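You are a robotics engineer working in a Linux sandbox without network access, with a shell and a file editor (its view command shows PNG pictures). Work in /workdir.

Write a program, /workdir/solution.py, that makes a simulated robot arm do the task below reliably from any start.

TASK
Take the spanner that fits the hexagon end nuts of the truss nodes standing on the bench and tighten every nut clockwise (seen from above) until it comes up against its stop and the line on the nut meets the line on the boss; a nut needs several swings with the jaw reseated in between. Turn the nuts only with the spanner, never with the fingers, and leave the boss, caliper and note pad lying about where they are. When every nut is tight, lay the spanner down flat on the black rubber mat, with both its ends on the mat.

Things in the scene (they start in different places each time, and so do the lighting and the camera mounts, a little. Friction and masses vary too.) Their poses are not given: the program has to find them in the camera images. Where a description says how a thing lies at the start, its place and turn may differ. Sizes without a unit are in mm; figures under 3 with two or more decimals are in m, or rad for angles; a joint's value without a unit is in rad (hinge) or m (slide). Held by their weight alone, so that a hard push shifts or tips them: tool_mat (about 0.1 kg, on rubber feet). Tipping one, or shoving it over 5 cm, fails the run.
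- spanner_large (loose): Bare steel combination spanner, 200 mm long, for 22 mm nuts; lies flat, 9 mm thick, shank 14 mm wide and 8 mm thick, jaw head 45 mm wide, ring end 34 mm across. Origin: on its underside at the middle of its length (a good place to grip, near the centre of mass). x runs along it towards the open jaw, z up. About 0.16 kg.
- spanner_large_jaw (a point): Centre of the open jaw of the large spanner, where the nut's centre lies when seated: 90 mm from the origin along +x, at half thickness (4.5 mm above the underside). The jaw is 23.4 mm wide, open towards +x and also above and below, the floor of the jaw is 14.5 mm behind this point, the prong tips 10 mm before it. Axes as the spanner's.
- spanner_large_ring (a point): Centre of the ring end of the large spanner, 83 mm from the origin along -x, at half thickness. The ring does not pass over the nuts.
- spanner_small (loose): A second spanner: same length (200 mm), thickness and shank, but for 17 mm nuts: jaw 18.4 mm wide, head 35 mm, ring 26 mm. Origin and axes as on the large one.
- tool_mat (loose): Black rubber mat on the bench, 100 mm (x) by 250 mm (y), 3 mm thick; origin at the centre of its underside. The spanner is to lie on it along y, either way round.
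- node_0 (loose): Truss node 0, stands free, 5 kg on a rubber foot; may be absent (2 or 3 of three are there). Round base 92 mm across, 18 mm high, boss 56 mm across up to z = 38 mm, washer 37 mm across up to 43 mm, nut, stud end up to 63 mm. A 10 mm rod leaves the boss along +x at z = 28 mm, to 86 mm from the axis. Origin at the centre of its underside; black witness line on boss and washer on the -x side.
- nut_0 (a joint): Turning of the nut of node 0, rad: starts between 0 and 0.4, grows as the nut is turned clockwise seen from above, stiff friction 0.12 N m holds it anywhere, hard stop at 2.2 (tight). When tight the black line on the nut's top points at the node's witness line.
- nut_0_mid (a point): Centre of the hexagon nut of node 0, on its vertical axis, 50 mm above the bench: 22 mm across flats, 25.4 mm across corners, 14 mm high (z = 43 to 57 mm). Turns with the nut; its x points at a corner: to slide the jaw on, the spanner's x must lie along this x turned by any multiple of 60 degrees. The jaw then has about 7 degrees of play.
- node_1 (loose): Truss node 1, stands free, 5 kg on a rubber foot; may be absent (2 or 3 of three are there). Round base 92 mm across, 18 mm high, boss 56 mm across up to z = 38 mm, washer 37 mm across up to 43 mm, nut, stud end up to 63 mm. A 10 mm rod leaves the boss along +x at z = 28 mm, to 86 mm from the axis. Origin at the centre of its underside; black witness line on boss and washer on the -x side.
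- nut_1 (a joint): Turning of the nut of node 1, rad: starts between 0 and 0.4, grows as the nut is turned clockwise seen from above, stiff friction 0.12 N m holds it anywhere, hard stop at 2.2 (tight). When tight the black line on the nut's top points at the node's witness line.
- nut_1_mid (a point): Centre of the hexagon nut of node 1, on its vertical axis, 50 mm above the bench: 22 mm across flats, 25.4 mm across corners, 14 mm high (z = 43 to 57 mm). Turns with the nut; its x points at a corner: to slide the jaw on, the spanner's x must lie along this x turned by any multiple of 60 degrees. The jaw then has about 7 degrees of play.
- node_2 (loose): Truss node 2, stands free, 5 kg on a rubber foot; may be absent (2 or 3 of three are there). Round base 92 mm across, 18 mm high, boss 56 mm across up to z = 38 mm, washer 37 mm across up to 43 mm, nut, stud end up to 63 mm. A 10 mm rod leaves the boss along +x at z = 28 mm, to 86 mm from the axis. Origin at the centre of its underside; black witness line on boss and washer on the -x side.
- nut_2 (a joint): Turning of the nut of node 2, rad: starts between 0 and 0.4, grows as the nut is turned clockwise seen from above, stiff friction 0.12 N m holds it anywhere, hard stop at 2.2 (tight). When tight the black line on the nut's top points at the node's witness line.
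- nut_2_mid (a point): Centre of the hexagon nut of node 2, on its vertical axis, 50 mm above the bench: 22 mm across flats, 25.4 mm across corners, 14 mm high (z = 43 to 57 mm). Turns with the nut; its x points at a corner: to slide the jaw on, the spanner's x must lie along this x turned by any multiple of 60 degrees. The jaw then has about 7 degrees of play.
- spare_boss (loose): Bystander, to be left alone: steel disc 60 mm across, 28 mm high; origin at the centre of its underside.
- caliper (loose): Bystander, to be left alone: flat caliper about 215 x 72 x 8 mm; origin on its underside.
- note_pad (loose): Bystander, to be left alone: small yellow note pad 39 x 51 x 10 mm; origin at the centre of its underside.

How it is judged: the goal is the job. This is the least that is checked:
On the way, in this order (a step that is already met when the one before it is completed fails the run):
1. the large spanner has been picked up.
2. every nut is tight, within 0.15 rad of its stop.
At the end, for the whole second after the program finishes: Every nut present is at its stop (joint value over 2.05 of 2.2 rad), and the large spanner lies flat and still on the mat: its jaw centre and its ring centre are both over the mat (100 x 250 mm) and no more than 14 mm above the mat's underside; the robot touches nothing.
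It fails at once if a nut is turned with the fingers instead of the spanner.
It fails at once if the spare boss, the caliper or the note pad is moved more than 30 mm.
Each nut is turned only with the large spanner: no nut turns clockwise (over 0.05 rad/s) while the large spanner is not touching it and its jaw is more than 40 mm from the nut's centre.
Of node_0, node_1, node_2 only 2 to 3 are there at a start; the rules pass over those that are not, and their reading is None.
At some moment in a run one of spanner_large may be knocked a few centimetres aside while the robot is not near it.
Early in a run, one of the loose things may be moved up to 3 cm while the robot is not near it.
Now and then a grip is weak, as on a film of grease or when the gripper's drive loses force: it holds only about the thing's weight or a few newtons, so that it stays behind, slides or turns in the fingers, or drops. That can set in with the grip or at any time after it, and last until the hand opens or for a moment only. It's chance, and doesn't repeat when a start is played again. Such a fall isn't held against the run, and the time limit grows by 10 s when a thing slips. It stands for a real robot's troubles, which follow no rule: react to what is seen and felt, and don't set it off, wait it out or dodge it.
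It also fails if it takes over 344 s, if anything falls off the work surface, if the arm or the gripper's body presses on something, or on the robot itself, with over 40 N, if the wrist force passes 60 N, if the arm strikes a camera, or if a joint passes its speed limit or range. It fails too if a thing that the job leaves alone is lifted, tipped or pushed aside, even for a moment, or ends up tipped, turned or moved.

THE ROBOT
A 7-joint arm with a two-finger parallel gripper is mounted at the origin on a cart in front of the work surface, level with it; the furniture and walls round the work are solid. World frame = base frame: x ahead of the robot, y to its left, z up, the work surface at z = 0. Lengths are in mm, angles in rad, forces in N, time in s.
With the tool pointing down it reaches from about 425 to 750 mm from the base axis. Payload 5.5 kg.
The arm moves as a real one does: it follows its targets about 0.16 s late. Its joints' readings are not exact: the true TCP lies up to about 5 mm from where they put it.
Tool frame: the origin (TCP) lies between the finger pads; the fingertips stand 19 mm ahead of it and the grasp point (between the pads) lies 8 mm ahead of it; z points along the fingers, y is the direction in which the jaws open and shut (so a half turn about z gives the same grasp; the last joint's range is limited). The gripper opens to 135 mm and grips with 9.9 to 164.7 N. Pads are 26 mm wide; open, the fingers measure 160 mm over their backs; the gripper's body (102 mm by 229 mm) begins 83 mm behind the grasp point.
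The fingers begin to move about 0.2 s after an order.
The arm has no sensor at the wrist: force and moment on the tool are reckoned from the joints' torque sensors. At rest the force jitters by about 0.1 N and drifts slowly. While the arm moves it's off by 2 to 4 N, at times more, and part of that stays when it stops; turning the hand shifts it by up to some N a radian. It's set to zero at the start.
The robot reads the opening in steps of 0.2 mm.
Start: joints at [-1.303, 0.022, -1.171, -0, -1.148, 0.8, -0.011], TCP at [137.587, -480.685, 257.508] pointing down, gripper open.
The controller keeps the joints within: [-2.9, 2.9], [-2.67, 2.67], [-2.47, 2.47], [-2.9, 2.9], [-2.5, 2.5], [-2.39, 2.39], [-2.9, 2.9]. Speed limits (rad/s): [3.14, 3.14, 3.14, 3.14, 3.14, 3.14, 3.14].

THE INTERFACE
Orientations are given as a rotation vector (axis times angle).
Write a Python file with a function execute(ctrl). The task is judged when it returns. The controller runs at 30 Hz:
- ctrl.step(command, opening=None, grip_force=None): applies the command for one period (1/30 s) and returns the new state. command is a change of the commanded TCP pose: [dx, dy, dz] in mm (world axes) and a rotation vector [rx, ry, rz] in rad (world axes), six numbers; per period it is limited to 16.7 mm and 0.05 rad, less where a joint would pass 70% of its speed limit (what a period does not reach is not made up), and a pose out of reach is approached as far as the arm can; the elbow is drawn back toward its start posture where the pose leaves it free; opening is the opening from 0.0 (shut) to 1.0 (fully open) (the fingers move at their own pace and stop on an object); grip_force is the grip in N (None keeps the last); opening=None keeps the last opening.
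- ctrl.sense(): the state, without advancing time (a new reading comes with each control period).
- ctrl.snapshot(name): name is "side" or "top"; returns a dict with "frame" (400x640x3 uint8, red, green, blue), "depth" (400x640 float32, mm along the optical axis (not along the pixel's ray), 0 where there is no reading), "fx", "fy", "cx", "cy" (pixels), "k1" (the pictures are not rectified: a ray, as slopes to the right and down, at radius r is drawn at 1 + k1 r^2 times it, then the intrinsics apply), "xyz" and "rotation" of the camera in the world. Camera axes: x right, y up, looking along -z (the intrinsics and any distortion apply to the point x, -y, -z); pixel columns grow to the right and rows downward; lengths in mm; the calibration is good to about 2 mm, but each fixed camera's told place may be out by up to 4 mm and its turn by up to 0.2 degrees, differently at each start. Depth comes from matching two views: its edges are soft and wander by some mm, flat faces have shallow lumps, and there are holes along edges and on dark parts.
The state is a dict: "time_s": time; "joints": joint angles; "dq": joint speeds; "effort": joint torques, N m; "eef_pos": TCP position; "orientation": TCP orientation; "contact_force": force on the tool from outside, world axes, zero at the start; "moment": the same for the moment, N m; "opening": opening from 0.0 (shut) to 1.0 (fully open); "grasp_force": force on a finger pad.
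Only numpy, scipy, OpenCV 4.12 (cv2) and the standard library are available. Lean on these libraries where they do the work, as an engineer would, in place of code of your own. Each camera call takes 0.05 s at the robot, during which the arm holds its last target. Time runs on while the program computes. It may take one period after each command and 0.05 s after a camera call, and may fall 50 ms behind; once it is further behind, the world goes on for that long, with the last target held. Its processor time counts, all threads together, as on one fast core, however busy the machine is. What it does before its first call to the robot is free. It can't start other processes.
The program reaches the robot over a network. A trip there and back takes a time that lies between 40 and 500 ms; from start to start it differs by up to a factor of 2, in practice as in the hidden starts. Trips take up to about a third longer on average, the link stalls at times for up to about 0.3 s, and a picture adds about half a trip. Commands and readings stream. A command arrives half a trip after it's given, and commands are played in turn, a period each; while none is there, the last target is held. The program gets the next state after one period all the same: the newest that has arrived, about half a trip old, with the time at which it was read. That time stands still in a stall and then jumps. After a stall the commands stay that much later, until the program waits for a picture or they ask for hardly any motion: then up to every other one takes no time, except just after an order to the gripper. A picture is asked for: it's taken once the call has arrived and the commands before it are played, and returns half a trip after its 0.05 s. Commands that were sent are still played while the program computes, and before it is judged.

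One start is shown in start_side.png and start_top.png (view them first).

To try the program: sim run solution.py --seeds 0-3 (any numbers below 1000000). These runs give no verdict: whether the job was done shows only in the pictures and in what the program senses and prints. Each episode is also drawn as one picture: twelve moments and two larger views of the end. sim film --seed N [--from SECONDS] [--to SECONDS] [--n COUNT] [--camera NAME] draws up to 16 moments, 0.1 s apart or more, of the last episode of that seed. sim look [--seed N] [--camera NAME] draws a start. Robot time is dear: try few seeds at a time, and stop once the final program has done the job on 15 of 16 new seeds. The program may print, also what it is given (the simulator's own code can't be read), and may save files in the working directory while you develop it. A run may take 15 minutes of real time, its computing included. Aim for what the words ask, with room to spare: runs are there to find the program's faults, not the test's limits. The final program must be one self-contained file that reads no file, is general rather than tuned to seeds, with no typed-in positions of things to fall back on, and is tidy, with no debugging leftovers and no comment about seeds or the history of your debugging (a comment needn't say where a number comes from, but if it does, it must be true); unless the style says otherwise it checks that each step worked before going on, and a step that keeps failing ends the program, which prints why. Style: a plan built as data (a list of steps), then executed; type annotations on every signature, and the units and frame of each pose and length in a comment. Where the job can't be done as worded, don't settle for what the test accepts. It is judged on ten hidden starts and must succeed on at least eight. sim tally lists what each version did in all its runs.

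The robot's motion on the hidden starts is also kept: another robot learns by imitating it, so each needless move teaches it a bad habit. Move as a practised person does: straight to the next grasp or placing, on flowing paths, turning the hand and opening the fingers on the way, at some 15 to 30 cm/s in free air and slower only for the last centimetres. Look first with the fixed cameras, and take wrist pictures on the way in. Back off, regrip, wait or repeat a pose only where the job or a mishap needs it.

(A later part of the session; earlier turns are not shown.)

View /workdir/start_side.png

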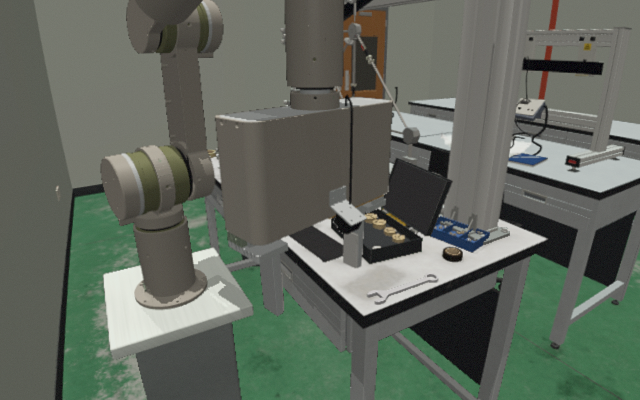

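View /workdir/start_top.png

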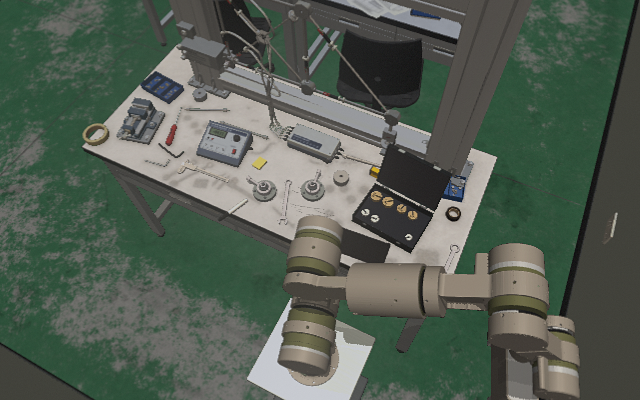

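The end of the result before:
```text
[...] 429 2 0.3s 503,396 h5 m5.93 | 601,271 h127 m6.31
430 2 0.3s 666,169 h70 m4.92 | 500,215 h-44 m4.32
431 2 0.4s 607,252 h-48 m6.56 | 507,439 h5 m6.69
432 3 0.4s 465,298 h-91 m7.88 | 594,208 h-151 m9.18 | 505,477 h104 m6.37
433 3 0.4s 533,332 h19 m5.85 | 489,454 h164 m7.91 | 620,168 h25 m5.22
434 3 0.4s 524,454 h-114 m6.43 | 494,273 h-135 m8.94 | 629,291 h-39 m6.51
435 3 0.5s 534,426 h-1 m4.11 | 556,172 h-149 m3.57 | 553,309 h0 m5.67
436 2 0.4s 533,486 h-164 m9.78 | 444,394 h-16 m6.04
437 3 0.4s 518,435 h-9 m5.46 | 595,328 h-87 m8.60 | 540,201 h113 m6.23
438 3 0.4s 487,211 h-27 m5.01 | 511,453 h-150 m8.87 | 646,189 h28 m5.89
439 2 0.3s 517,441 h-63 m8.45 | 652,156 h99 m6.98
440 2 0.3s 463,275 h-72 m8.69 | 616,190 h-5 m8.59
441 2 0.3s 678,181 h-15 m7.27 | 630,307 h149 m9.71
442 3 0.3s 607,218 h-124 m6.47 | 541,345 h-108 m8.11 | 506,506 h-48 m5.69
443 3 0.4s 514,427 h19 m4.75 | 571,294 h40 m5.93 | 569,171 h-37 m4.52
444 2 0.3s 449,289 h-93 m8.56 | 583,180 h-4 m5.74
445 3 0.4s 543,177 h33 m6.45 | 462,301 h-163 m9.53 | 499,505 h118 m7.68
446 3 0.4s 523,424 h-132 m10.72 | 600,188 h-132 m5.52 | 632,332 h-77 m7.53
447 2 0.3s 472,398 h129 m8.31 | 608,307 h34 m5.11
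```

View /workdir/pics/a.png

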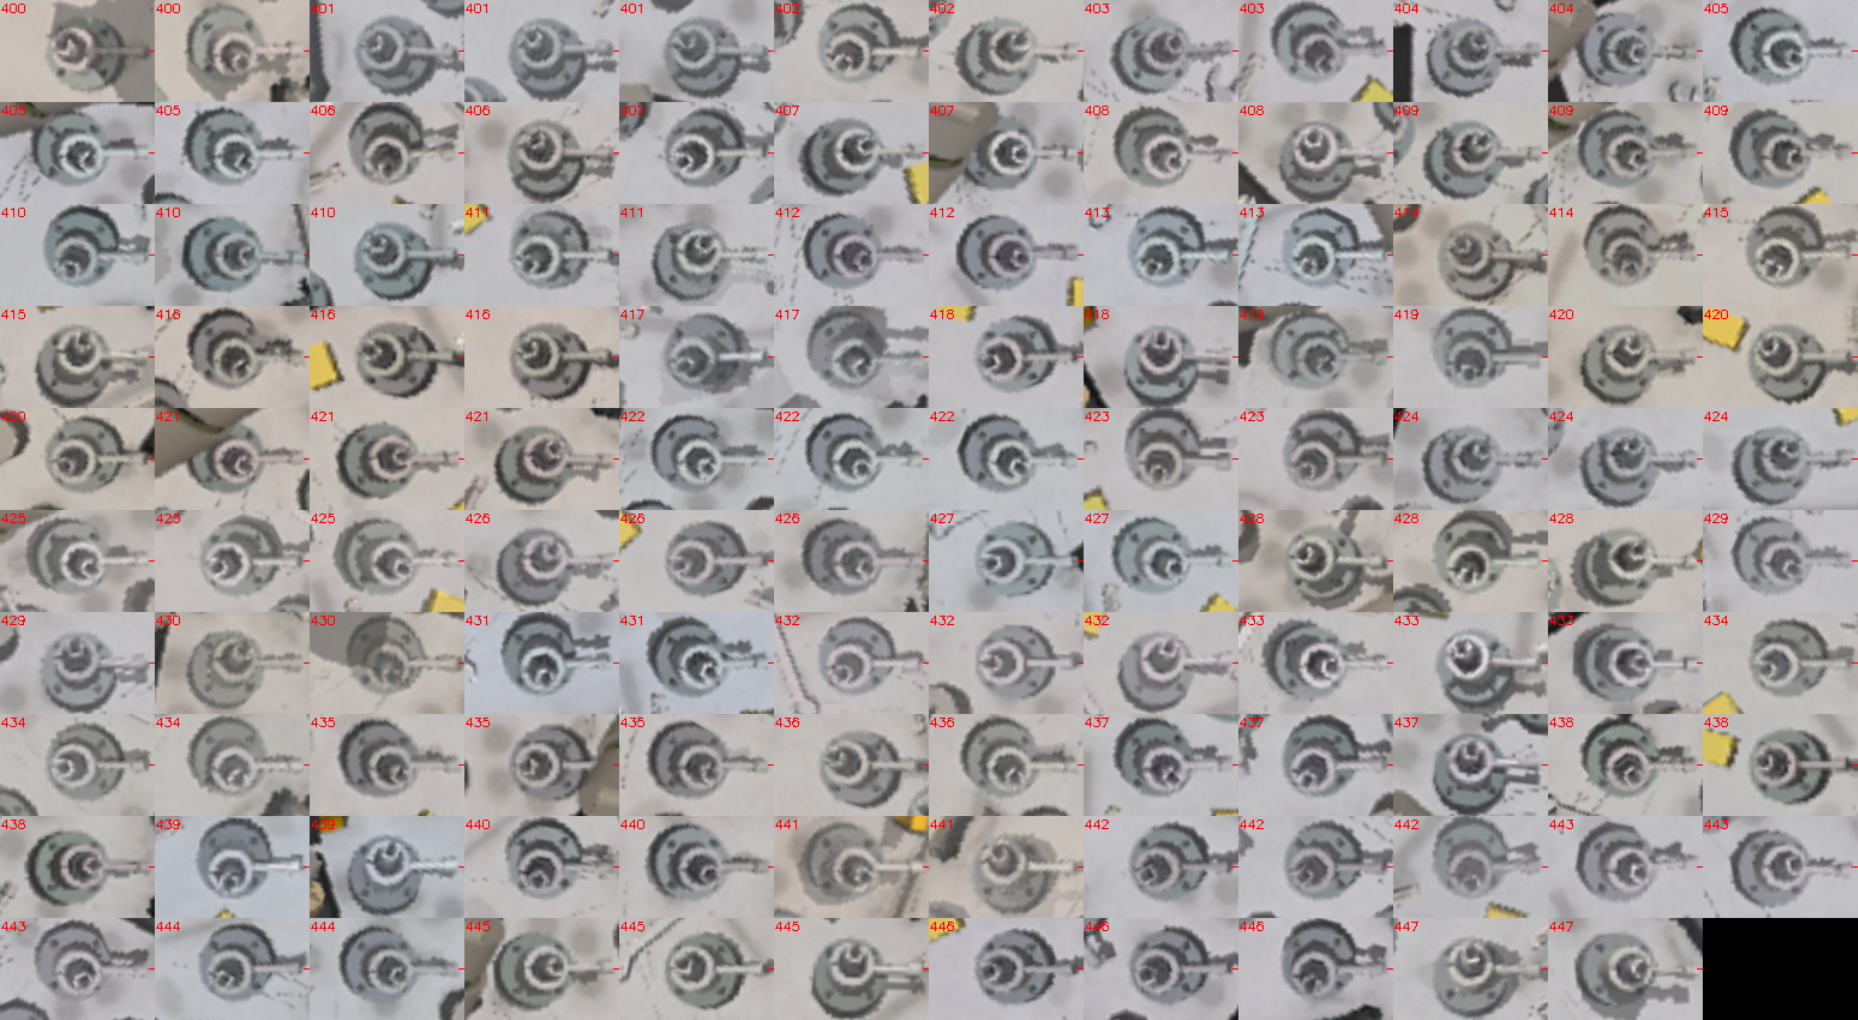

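```bash
cd /workdir && python3 - <<'P'
s=open('t18.py').read()
s=s.replace("N=find_nodes(P[0])","N=[n[0] for n in find_nodes(P)]").replace("big=find_large_spanner(P);","big=find_large_spanner(P) or find_large_spanner(P,18);").replace("S=list(find_spanners(P,16));","")
s=s.replace("' '.join('%s(%d,%d %.2f %.2f)'%('*' if big and s.score==big.score else '',*s.per_view[1].xy,s.score,s.largeness) for s in S if s.largeness>.95)","big and '(%d,%d %.2f %.2f) %s dh %.2f'%(*big.per_view[1].xy,big.score,big.largeness,(big.per_view[1].xy-big.per_view[0].xy).round(),big.per_view[1].heading-big.per_view[0].heading)")
s=s.replace("F=sorted(glob.glob('looks/s???.pkl'))+(sorted(glob.glob('d3/s*')) if len(sys.argv)>1 else [])","F=sorted(glob.glob(sys.argv[1]))").replace("' '.join('%d,%d:%.2f'%(*n.xy,n.score) for n in N)","len(N)")
open('t18.py','w').write(s)
P
OMP_NUM_THREADS=1 python3 t18.py 'looks/s4??.pkl'
```

View /workdir/pics/v0.png

View /workdir/pics/v1.png

```text
400 ok  1.4s nodes 2 sw [2, 2] mat -1 (440,-171 0.82 1.22) [-1. -1.] dh -0.00
401 ok  1.4s nodes 3 sw [2, 2, 2] mat -8 (430,306 1.05 1.43) [ 3. -4.] dh -0.00
402 ok  1.5s nodes 2 sw [2, 2] mat -2 (469,303 1.34 1.59) [ 3. -2.] dh 0.00
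403 ok  1.4s nodes 2 sw [2, 2] mat -6 (502,376 1.10 1.29) [ 1. 10.] dh 0.01
404 ok  1.4s nodes 2 sw [2, 2] mat -9 (421,-104 1.07 1.62) [  5. -10.] dh -0.01
405 ok  1.4s nodes 3 sw [2, 2, 2] mat -6 (467,-253 0.80 1.50) [-3.  1.] dh 0.01
406 ok  1.4s nodes 2 sw [2, 2] mat -3 (429,-143 0.90 1.49) [8. 3.] dh -0.01
407 ok  1.4s nodes 3 sw [2, 2, 2] mat -4 (407,317 1.32 1.39) [-8. -0.] dh -0.00
408 ok  1.4s nodes 2 sw [2, 2] mat -2 (453,-174 1.13 1.41) [ 3. 12.] dh -0.00
409 ok  1.3s nodes 3 sw [2, 2, 2] mat -4 (514,-207 0.81 1.67) [ 6. -2.] dh -0.01
410 ok  1.4s nodes 3 sw [2, 2, 2] mat -3 (494,282 1.49 1.41) [3. 0.] dh 0.01
411 ok  1.4s nodes 2 sw [2, 2] mat -2 (417,-187 0.87 1.68) [-5. -6.] dh -0.01
412 ok  1.4s nodes 2 sw [2, 2] mat -9 (413,286 1.35 1.42) [ -2. -13.] dh 0.00
413 ok  1.3s nodes 2 sw [2, 2] mat -7 (413,-210 1.12 1.72) [-15.  -8.] dh 0.01
414 ok  1.6s nodes 2 sw [2, 2] mat -6 (446,267 0.71 1.80) [-7.  1.] dh 0.01
415 ok  1.4s nodes 2 sw [2, 2] mat -4 (477,-235 0.95 1.63) [-3.  3.] dh 0.03
416 ok  1.3s nodes 3 sw [2, 2, 2] mat -4 (412,338 1.30 1.56) [-1. 12.] dh 0.00
417 ok  9.7s nodes 2 sw [2, 2] mat -3 (395,-197 0.54 1.54) [-7. -0.] dh -0.05
418 ok  1.4s nodes 2 sw [2, 3] mat -7 (476,235 1.33 1.28) [-3. -5.] dh -0.01
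419 ok  1.3s nodes 2 sw [2, 2] mat -6 (435,334 1.27 1.74) [-8. -3.] dh -0.00
420 ok  1.6s nodes 3 sw [2, 2, 2] mat -2 (419,277 0.75 1.61) [2. 2.] dh 0.01
421 ok  1.3s nodes 3 sw [2, 2, 2] mat -4 (412,352 1.36 1.79) [5. 1.] dh -0.00
422 ok  1.3s nodes 3 sw [2, 2, 2] mat -6 (486,-259 0.81 1.92) [ 26. -10.] dh 0.04
423 ok  1.3s nodes 2 sw [2, 2] mat -7 (420,271 1.29 1.49) [  2. -10.] dh -0.00
424 ok  1.4s nodes 3 sw [3, 2, 2] mat -2 (478,-219 0.67 1.67) [3. 2.] dh 0.01
425 ok  1.4s nodes 3 sw [2, 2, 2] mat -5 (429,280 0.92 1.39) [ -1. -18.] dh -0.01
426 ok  1.3s nodes 3 sw [2, 2, 0] mat -7 (405,360 1.51 1.71) [1. 8.] dh 0.00
427 ok  1.5s nodes 2 sw [2, 2] mat -3 (521,-224 0.68 1.40) [-6. -5.] dh -0.03
428 ok  1.4s nodes 3 sw [2, 2, 3] mat -9 (423,-189 1.17 1.93) [ 5. -1.] dh -0.00
429 ok  1.4s nodes 2 sw [2, 2] mat -8 (419,-145 1.25 1.58) [-5. -0.] dh -0.00
430 BAD 10.6s nodes 2 sw [0, 2] mat -9 None
431 ok  1.4s nodes 2 sw [2, 2] mat -5 (424,-196 1.14 1.93) [-1. -4.] dh -0.01
432 ok  1.5s nodes 3 sw [2, 2, 2] mat -1 (472,397 1.16 1.43) [10.  2.] dh 0.01
433 ok  1.4s nodes 3 sw [2, 2, 2] mat -3 (474,-212 0.93 1.46) [ -3. -10.] dh -0.01
434 ok  1.4s nodes 3 sw [2, 2, 2] mat -4 (418,-188 0.96 1.65) [1. 0.] dh -0.00
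435 ok  1.4s nodes 3 sw [2, 2, 2] mat -7 (401,317 0.89 2.01) [ -6. -15.] dh 0.00
436 ok  1.4s nodes 2 sw [2, 2] mat -1 (427,-191 0.94 1.75) [-4.  1.] dh 0.00
437 ok  1.4s nodes 3 sw [2, 2, 2] mat -8 (424,298 1.35 1.49) [-2. -1.] dh -0.00
438 ok  1.4s nodes 3 sw [2, 2, 2] mat -4 (485,-256 0.95 1.43) [ -3. -14.] dh 0.06
439 ok  1.4s nodes 2 sw [2, 3] mat -6 (428,-110 0.83 1.24) [ 1. -2.] dh -0.00
440 ok  1.4s nodes 2 sw [2, 2] mat -7 (417,-186 1.03 1.66) [-3.  3.] dh -0.01
441 BAD 9.8s nodes 2 sw [0, 2] mat -3 None
442 ok  1.4s nodes 3 sw [2, 2, 2] mat -6 (386,328 1.30 1.94) [-3. -2.] dh -0.00
443 ok  1.4s nodes 3 sw [2, 2, 2] mat -4 (420,290 1.16 1.57) [-1.  3.] dh 0.00
444 ok  1.4s nodes 2 sw [2, 2] mat -8 (522,402 0.93 1.38) [-0. -8.] dh -0.00
445 ok  1.5s nodes 3 sw [2, 2, 2] mat -4 (503,383 0.80 1.45) [6. 8.] dh 0.01
446 ok  1.5s nodes 3 sw [2, 2, 2] mat -6 (421,267 0.96 1.52) [-7. -7.] dh -0.01
447 ok  1.4s nodes 2 sw [2, 2] mat -8 (423,-131 0.85 1.30) [-3. -0.] dh 0.01
```

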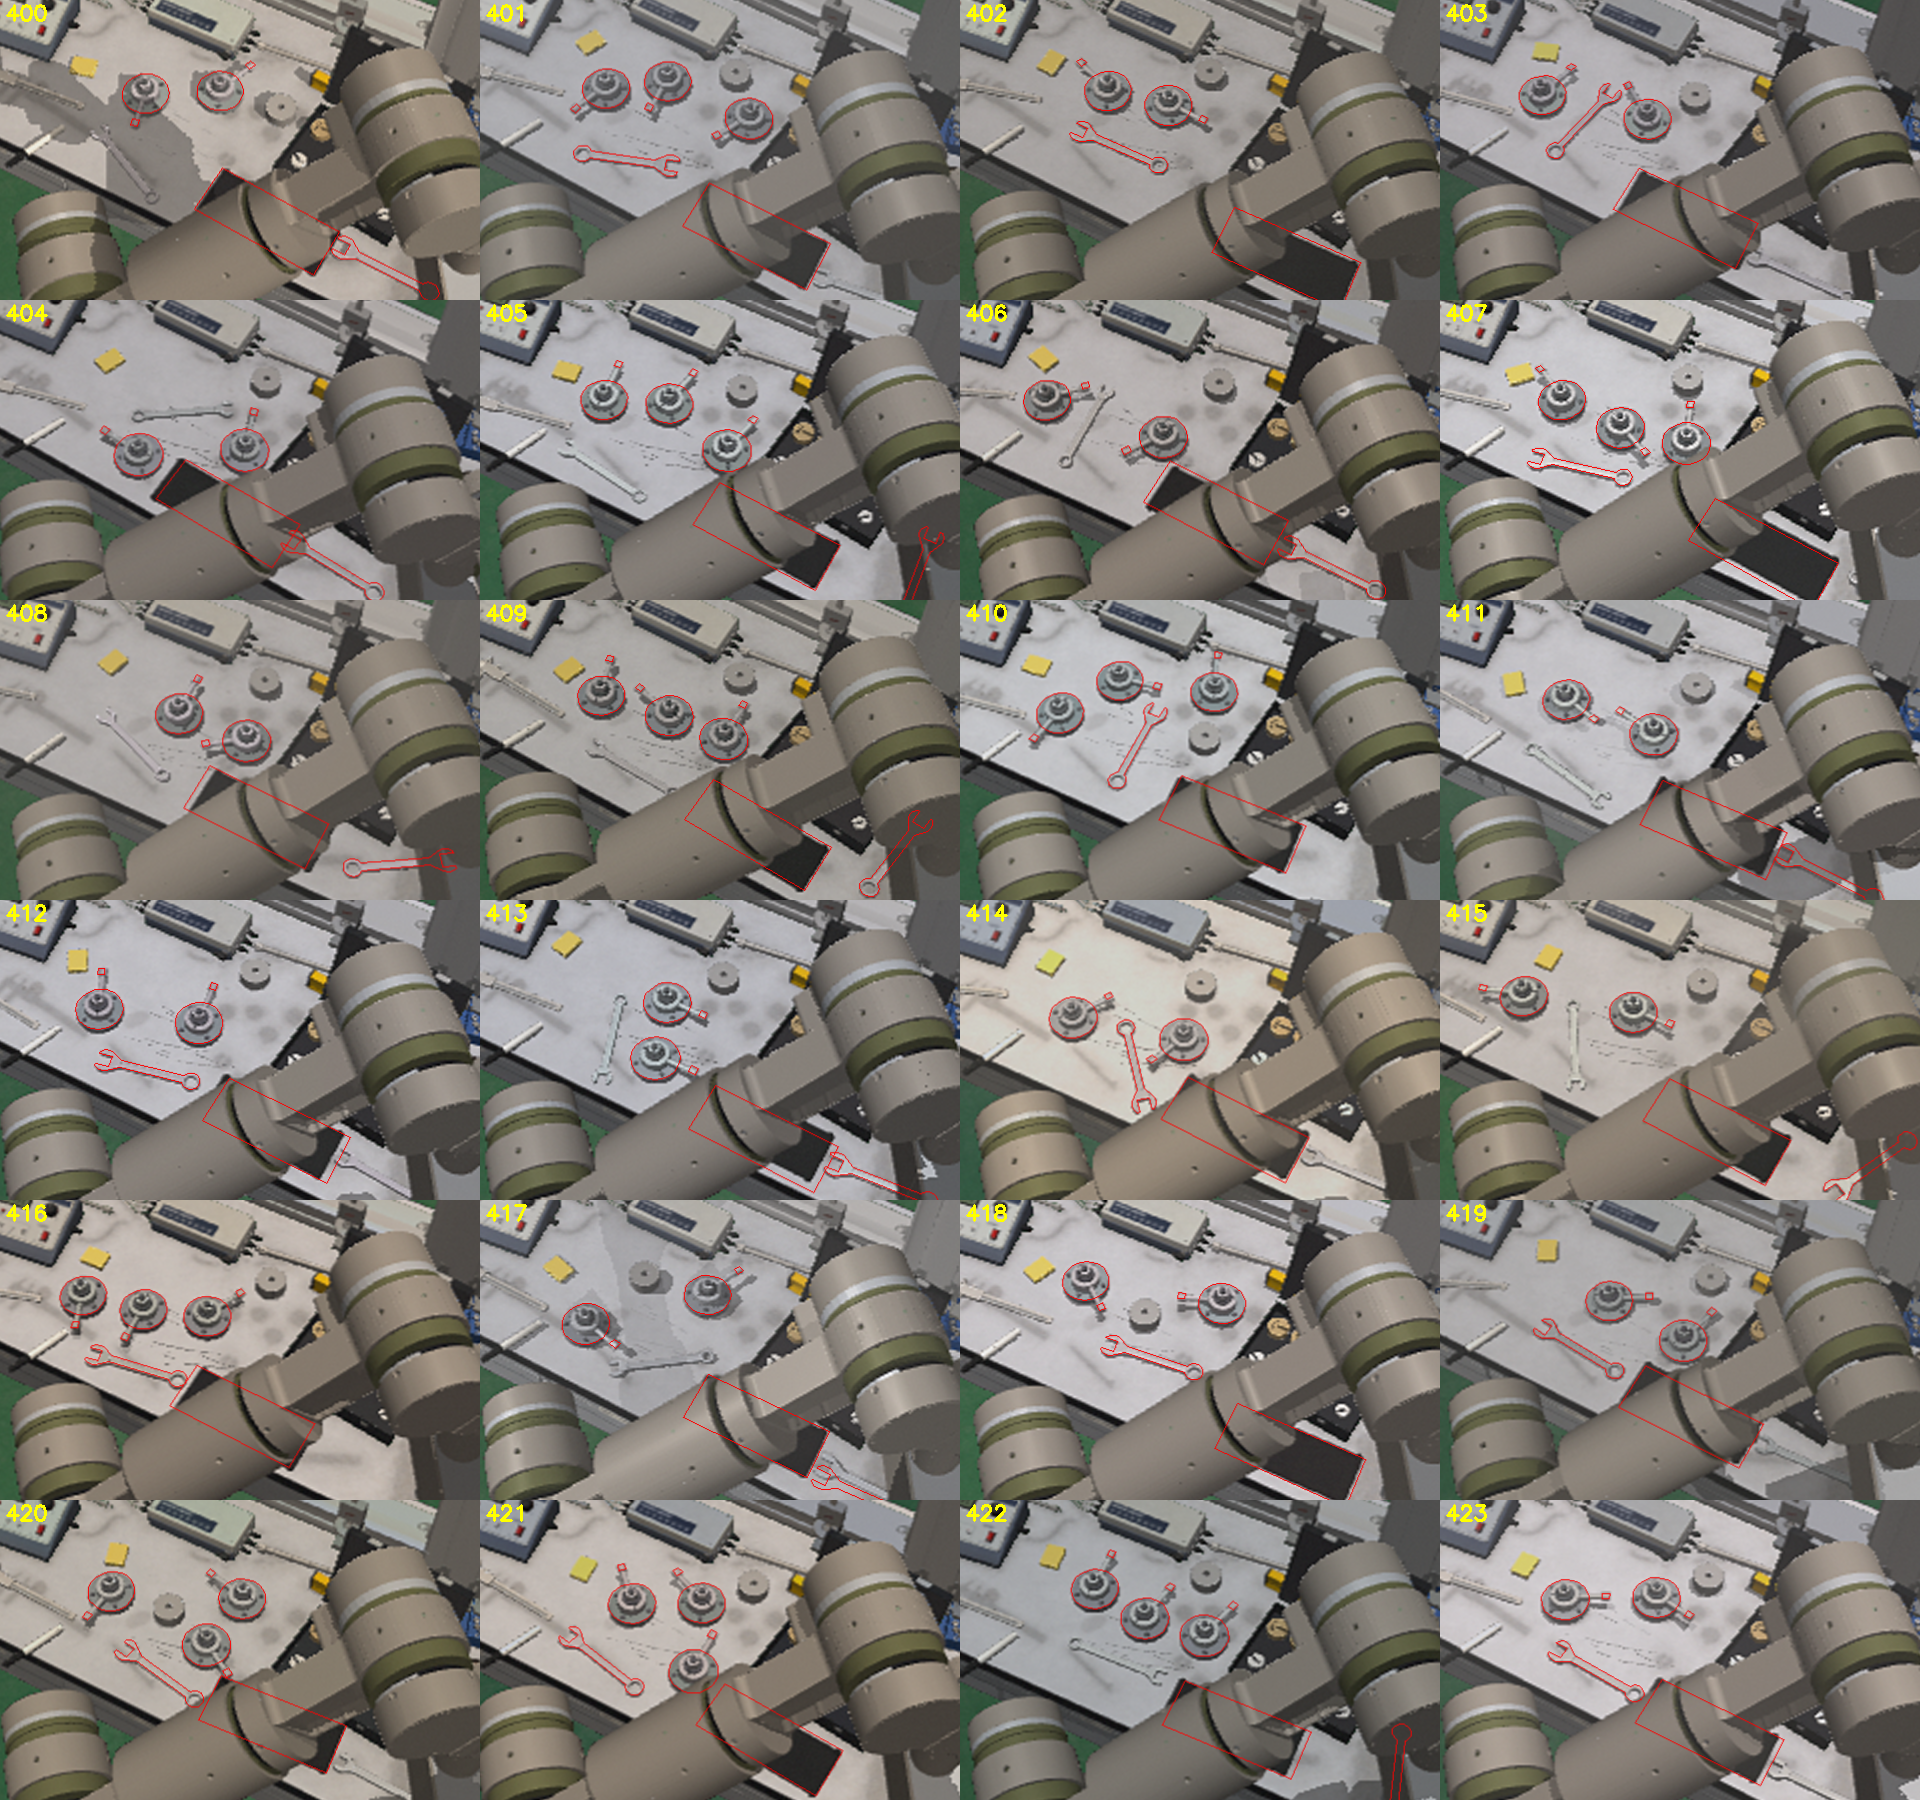

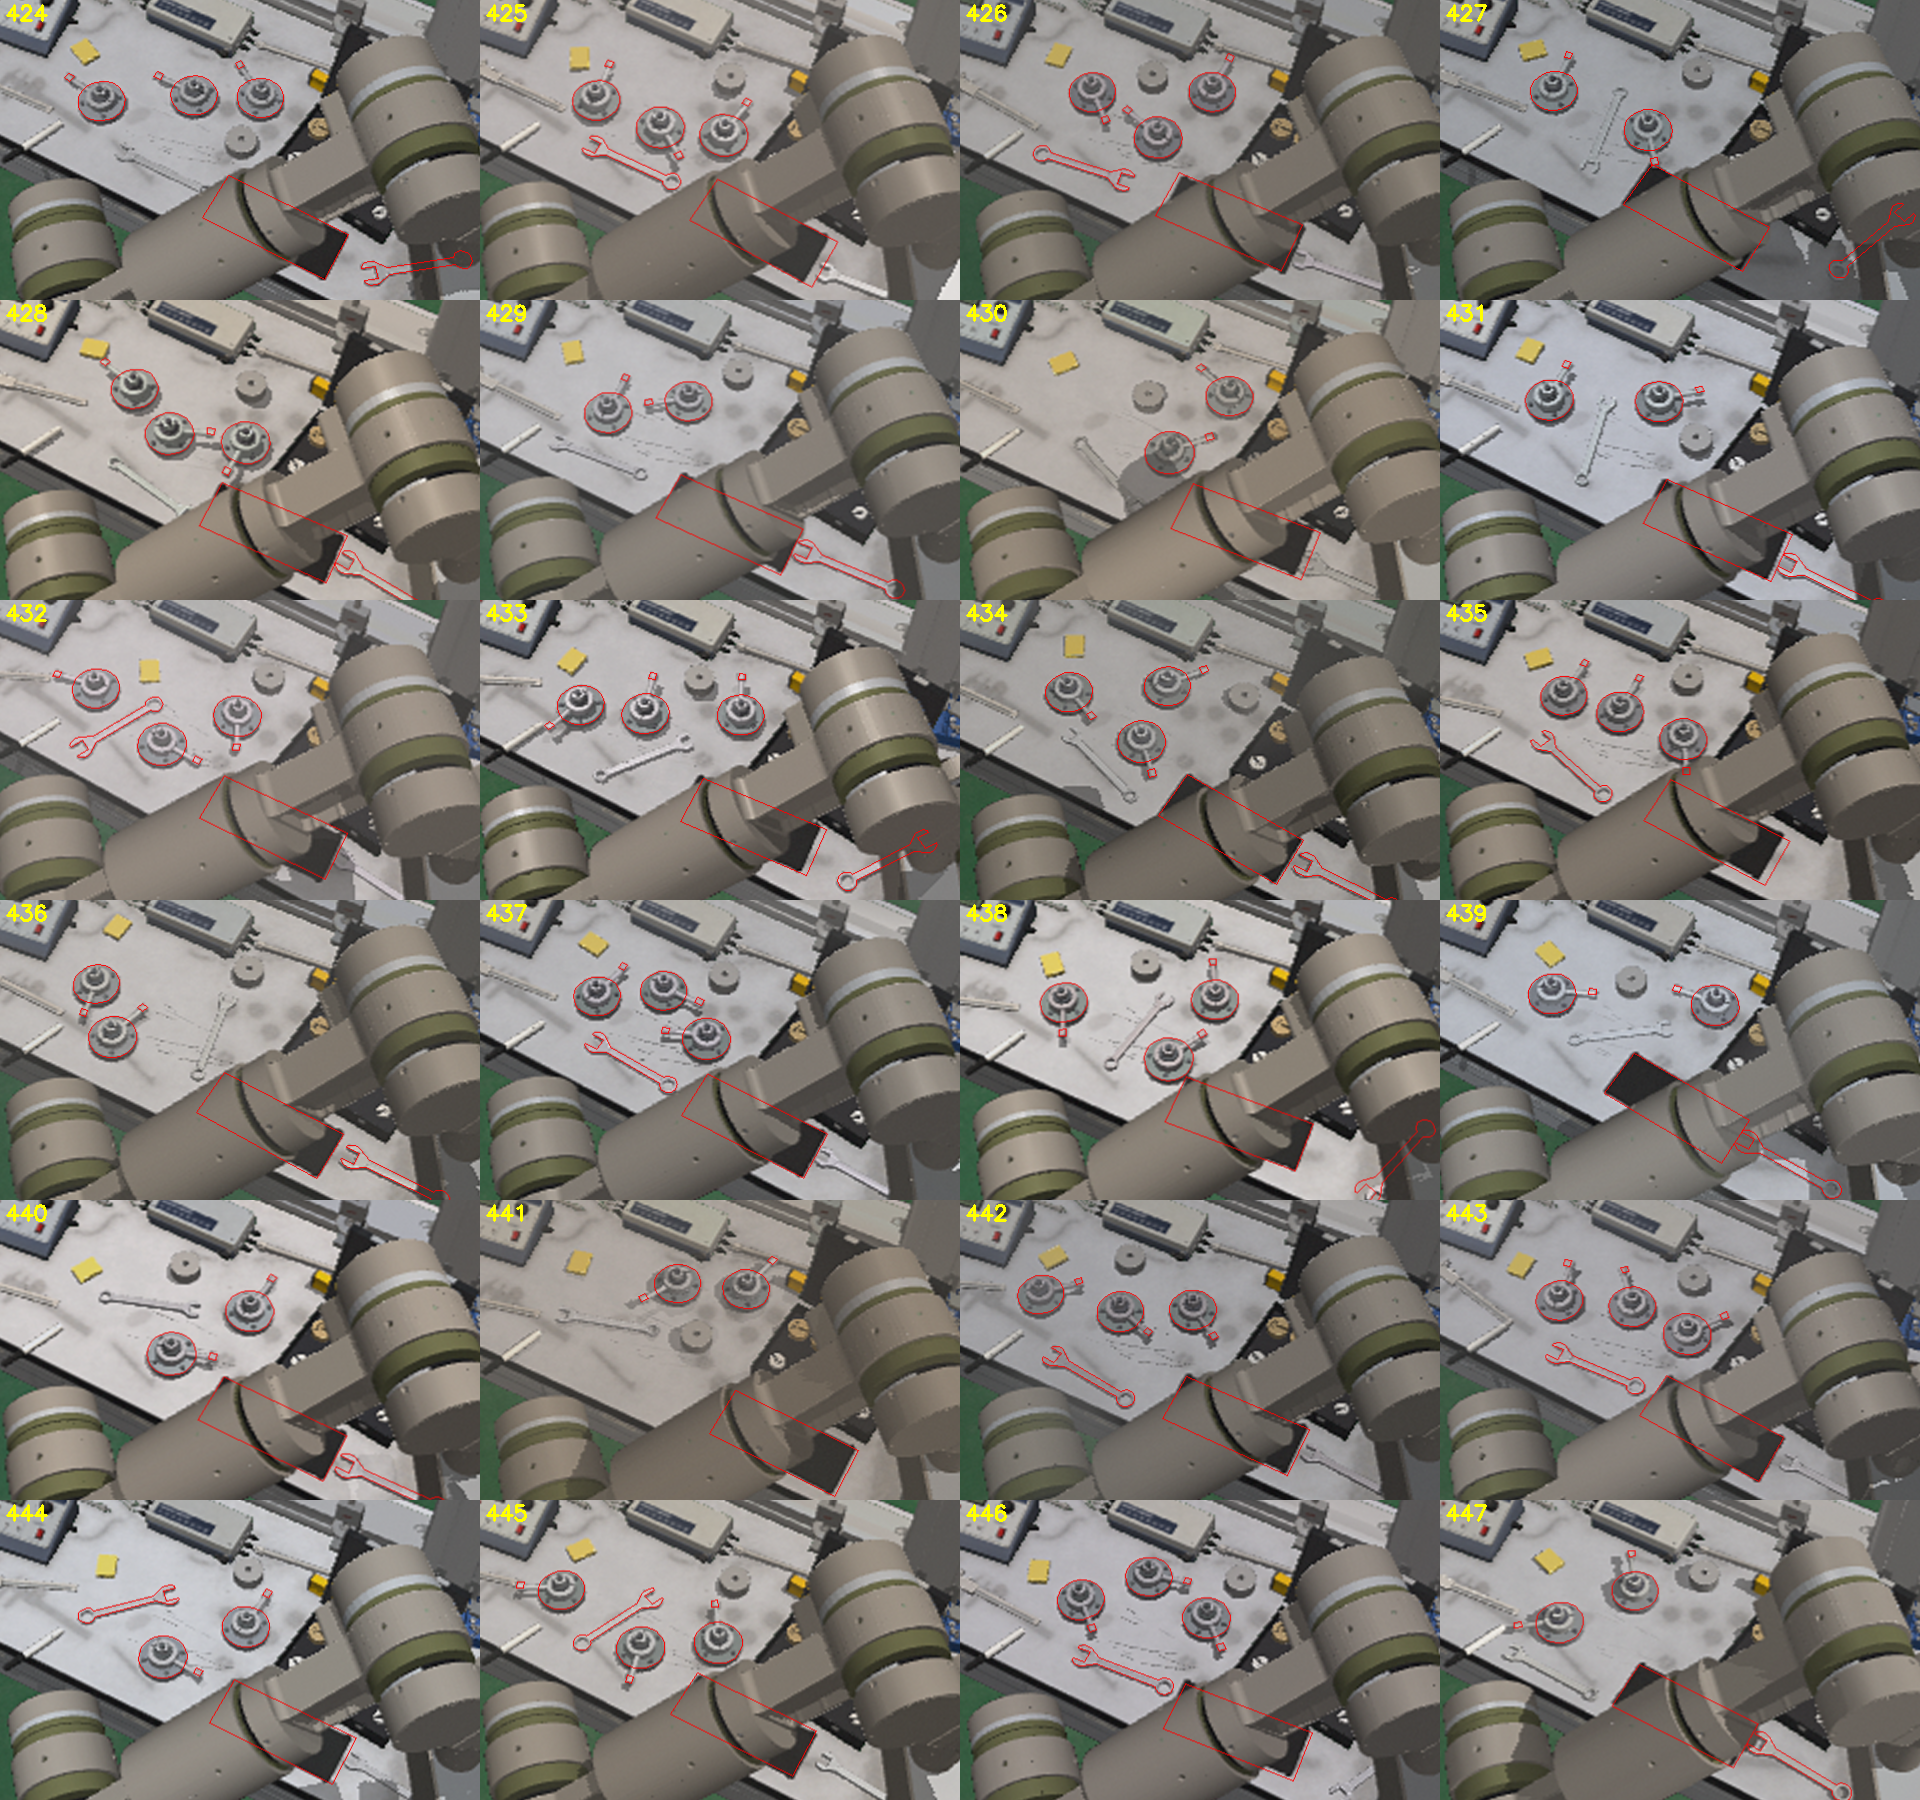

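```bash
cd /workdir && sed -i "s/^G=.*/G={'430':(420,-195),'441':(430,-250),'417':(400,-197),'316':(431,-188),'424':(478,-219),'427':(521,-224)}/; s/v.detail(30,thin=True))\*1500/v.steel()[0])*1500/; s/h=R(v.height); h=np.clip(100+(h-np.median(h))\*12,0,255)/h=R(v.height); h=np.clip(100+(h-np.median(h))*12,0,255) if v is P[1] else np.clip(128+R(v.steel()[1])*1500,0,255)/" t21.py && OMP_NUM_THREADS=1 python3 t21.py; cat > t29.py <<'P'
from t18 import *
ims=[]
for s in sys.argv[1:]:
    P=load('looks/s%s.pkl'%s); nodes=[n[0] for n in find_nodes(P)]; T=Terrain(P,nodes)
    im=cv2.applyColorMap(np.clip(T.heights*1.5,0,255).astype('u1'),cv2.COLORMAP_TURBO)[25:125,70:200][::-1,::-1]; im=cv2.resize(im,None,fx=6,fy=6,interpolation=cv2.INTER_NEAREST)
    px=lambda p:(int(600-p[1]),int(900-p[0]))
    for n in nodes:
        cv2.circle(im,px(n.xy),46,(255,255,255)); cv2.circle(im,px(n.xy),13,(255,255,255)); cv2.line(im,px(n.xy),px(n.xy+86*unit(n.heading)),(255,255,255),3)
        if n.xy[0]>640:
            H=np.radians(np.arange(-140,141,10)); print(s,n.xy.round(),' '.join('%d:%d'%(round(np.degrees(h)),swing_room(T,n,h)) for h in H))
    cv2.putText(im,s,(5,20),0,.7,(255,255,255),2); ims.append(im)
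cv2.imwrite('pics/b.png',np.vstack([np.hstack(ims[:2]),np.hstack(ims[2:4])]))
P
OMP_NUM_THREADS=1 python3 t29.py 303 426 430 441
```

View /workdir/pics/a.png

View /workdir/pics/b.png

```text
303 [670. 177.] -140:-1 -130:-1 -120:-1 -110:-1 -100:-1 -90:-1 -80:43 -70:43 -60:43 -50:43 -40:43 -30:10 -20:10 -10:11 0:10 10:-52 20:-78 30:-63 40:-68 50:-68 60:-69 70:-64 80:-61 90:-166 100:-164 110:-160 120:-1 130:-1 140:-1
426 [661. 203.] -140:-1 -130:-1 -120:-1 -110:-1 -100:-1 -90:-1 -80:40 -70:29 -60:29 -50:38 -40:29 -30:11 -20:12 -10:11 0:28 10:-2 20:18 30:22 40:11 50:-16 60:-51 70:-67 80:-62 90:-58 100:-159 110:-155 120:-1 130:-1 140:-1
430 [666. 170.] -140:-1 -130:-1 -120:-1 -110:-1 -100:-1 -90:-1 -80:43 -70:43 -60:43 -50:43 -40:43 -30:18 -20:17 -10:17 0:-5 10:-45 20:-67 30:-94 40:-89 50:-85 60:-81 70:-77 80:-72 90:-161 100:-164 110:-160 120:-1 130:-1 140:-1
441 [679. 181.] -140:-1 -130:-1 -120:-1 -110:-1 -100:-1 -90:-1 -80:-1 -70:10 -60:9 -50:9 -40:43 -30:42 -20:42 -10:10 0:-41 10:-73 20:-60 30:-55 40:-74 50:-71 60:-72 70:-68 80:-170 90:-166 100:-162 110:-1 120:-1 130:-1 140:-1
```

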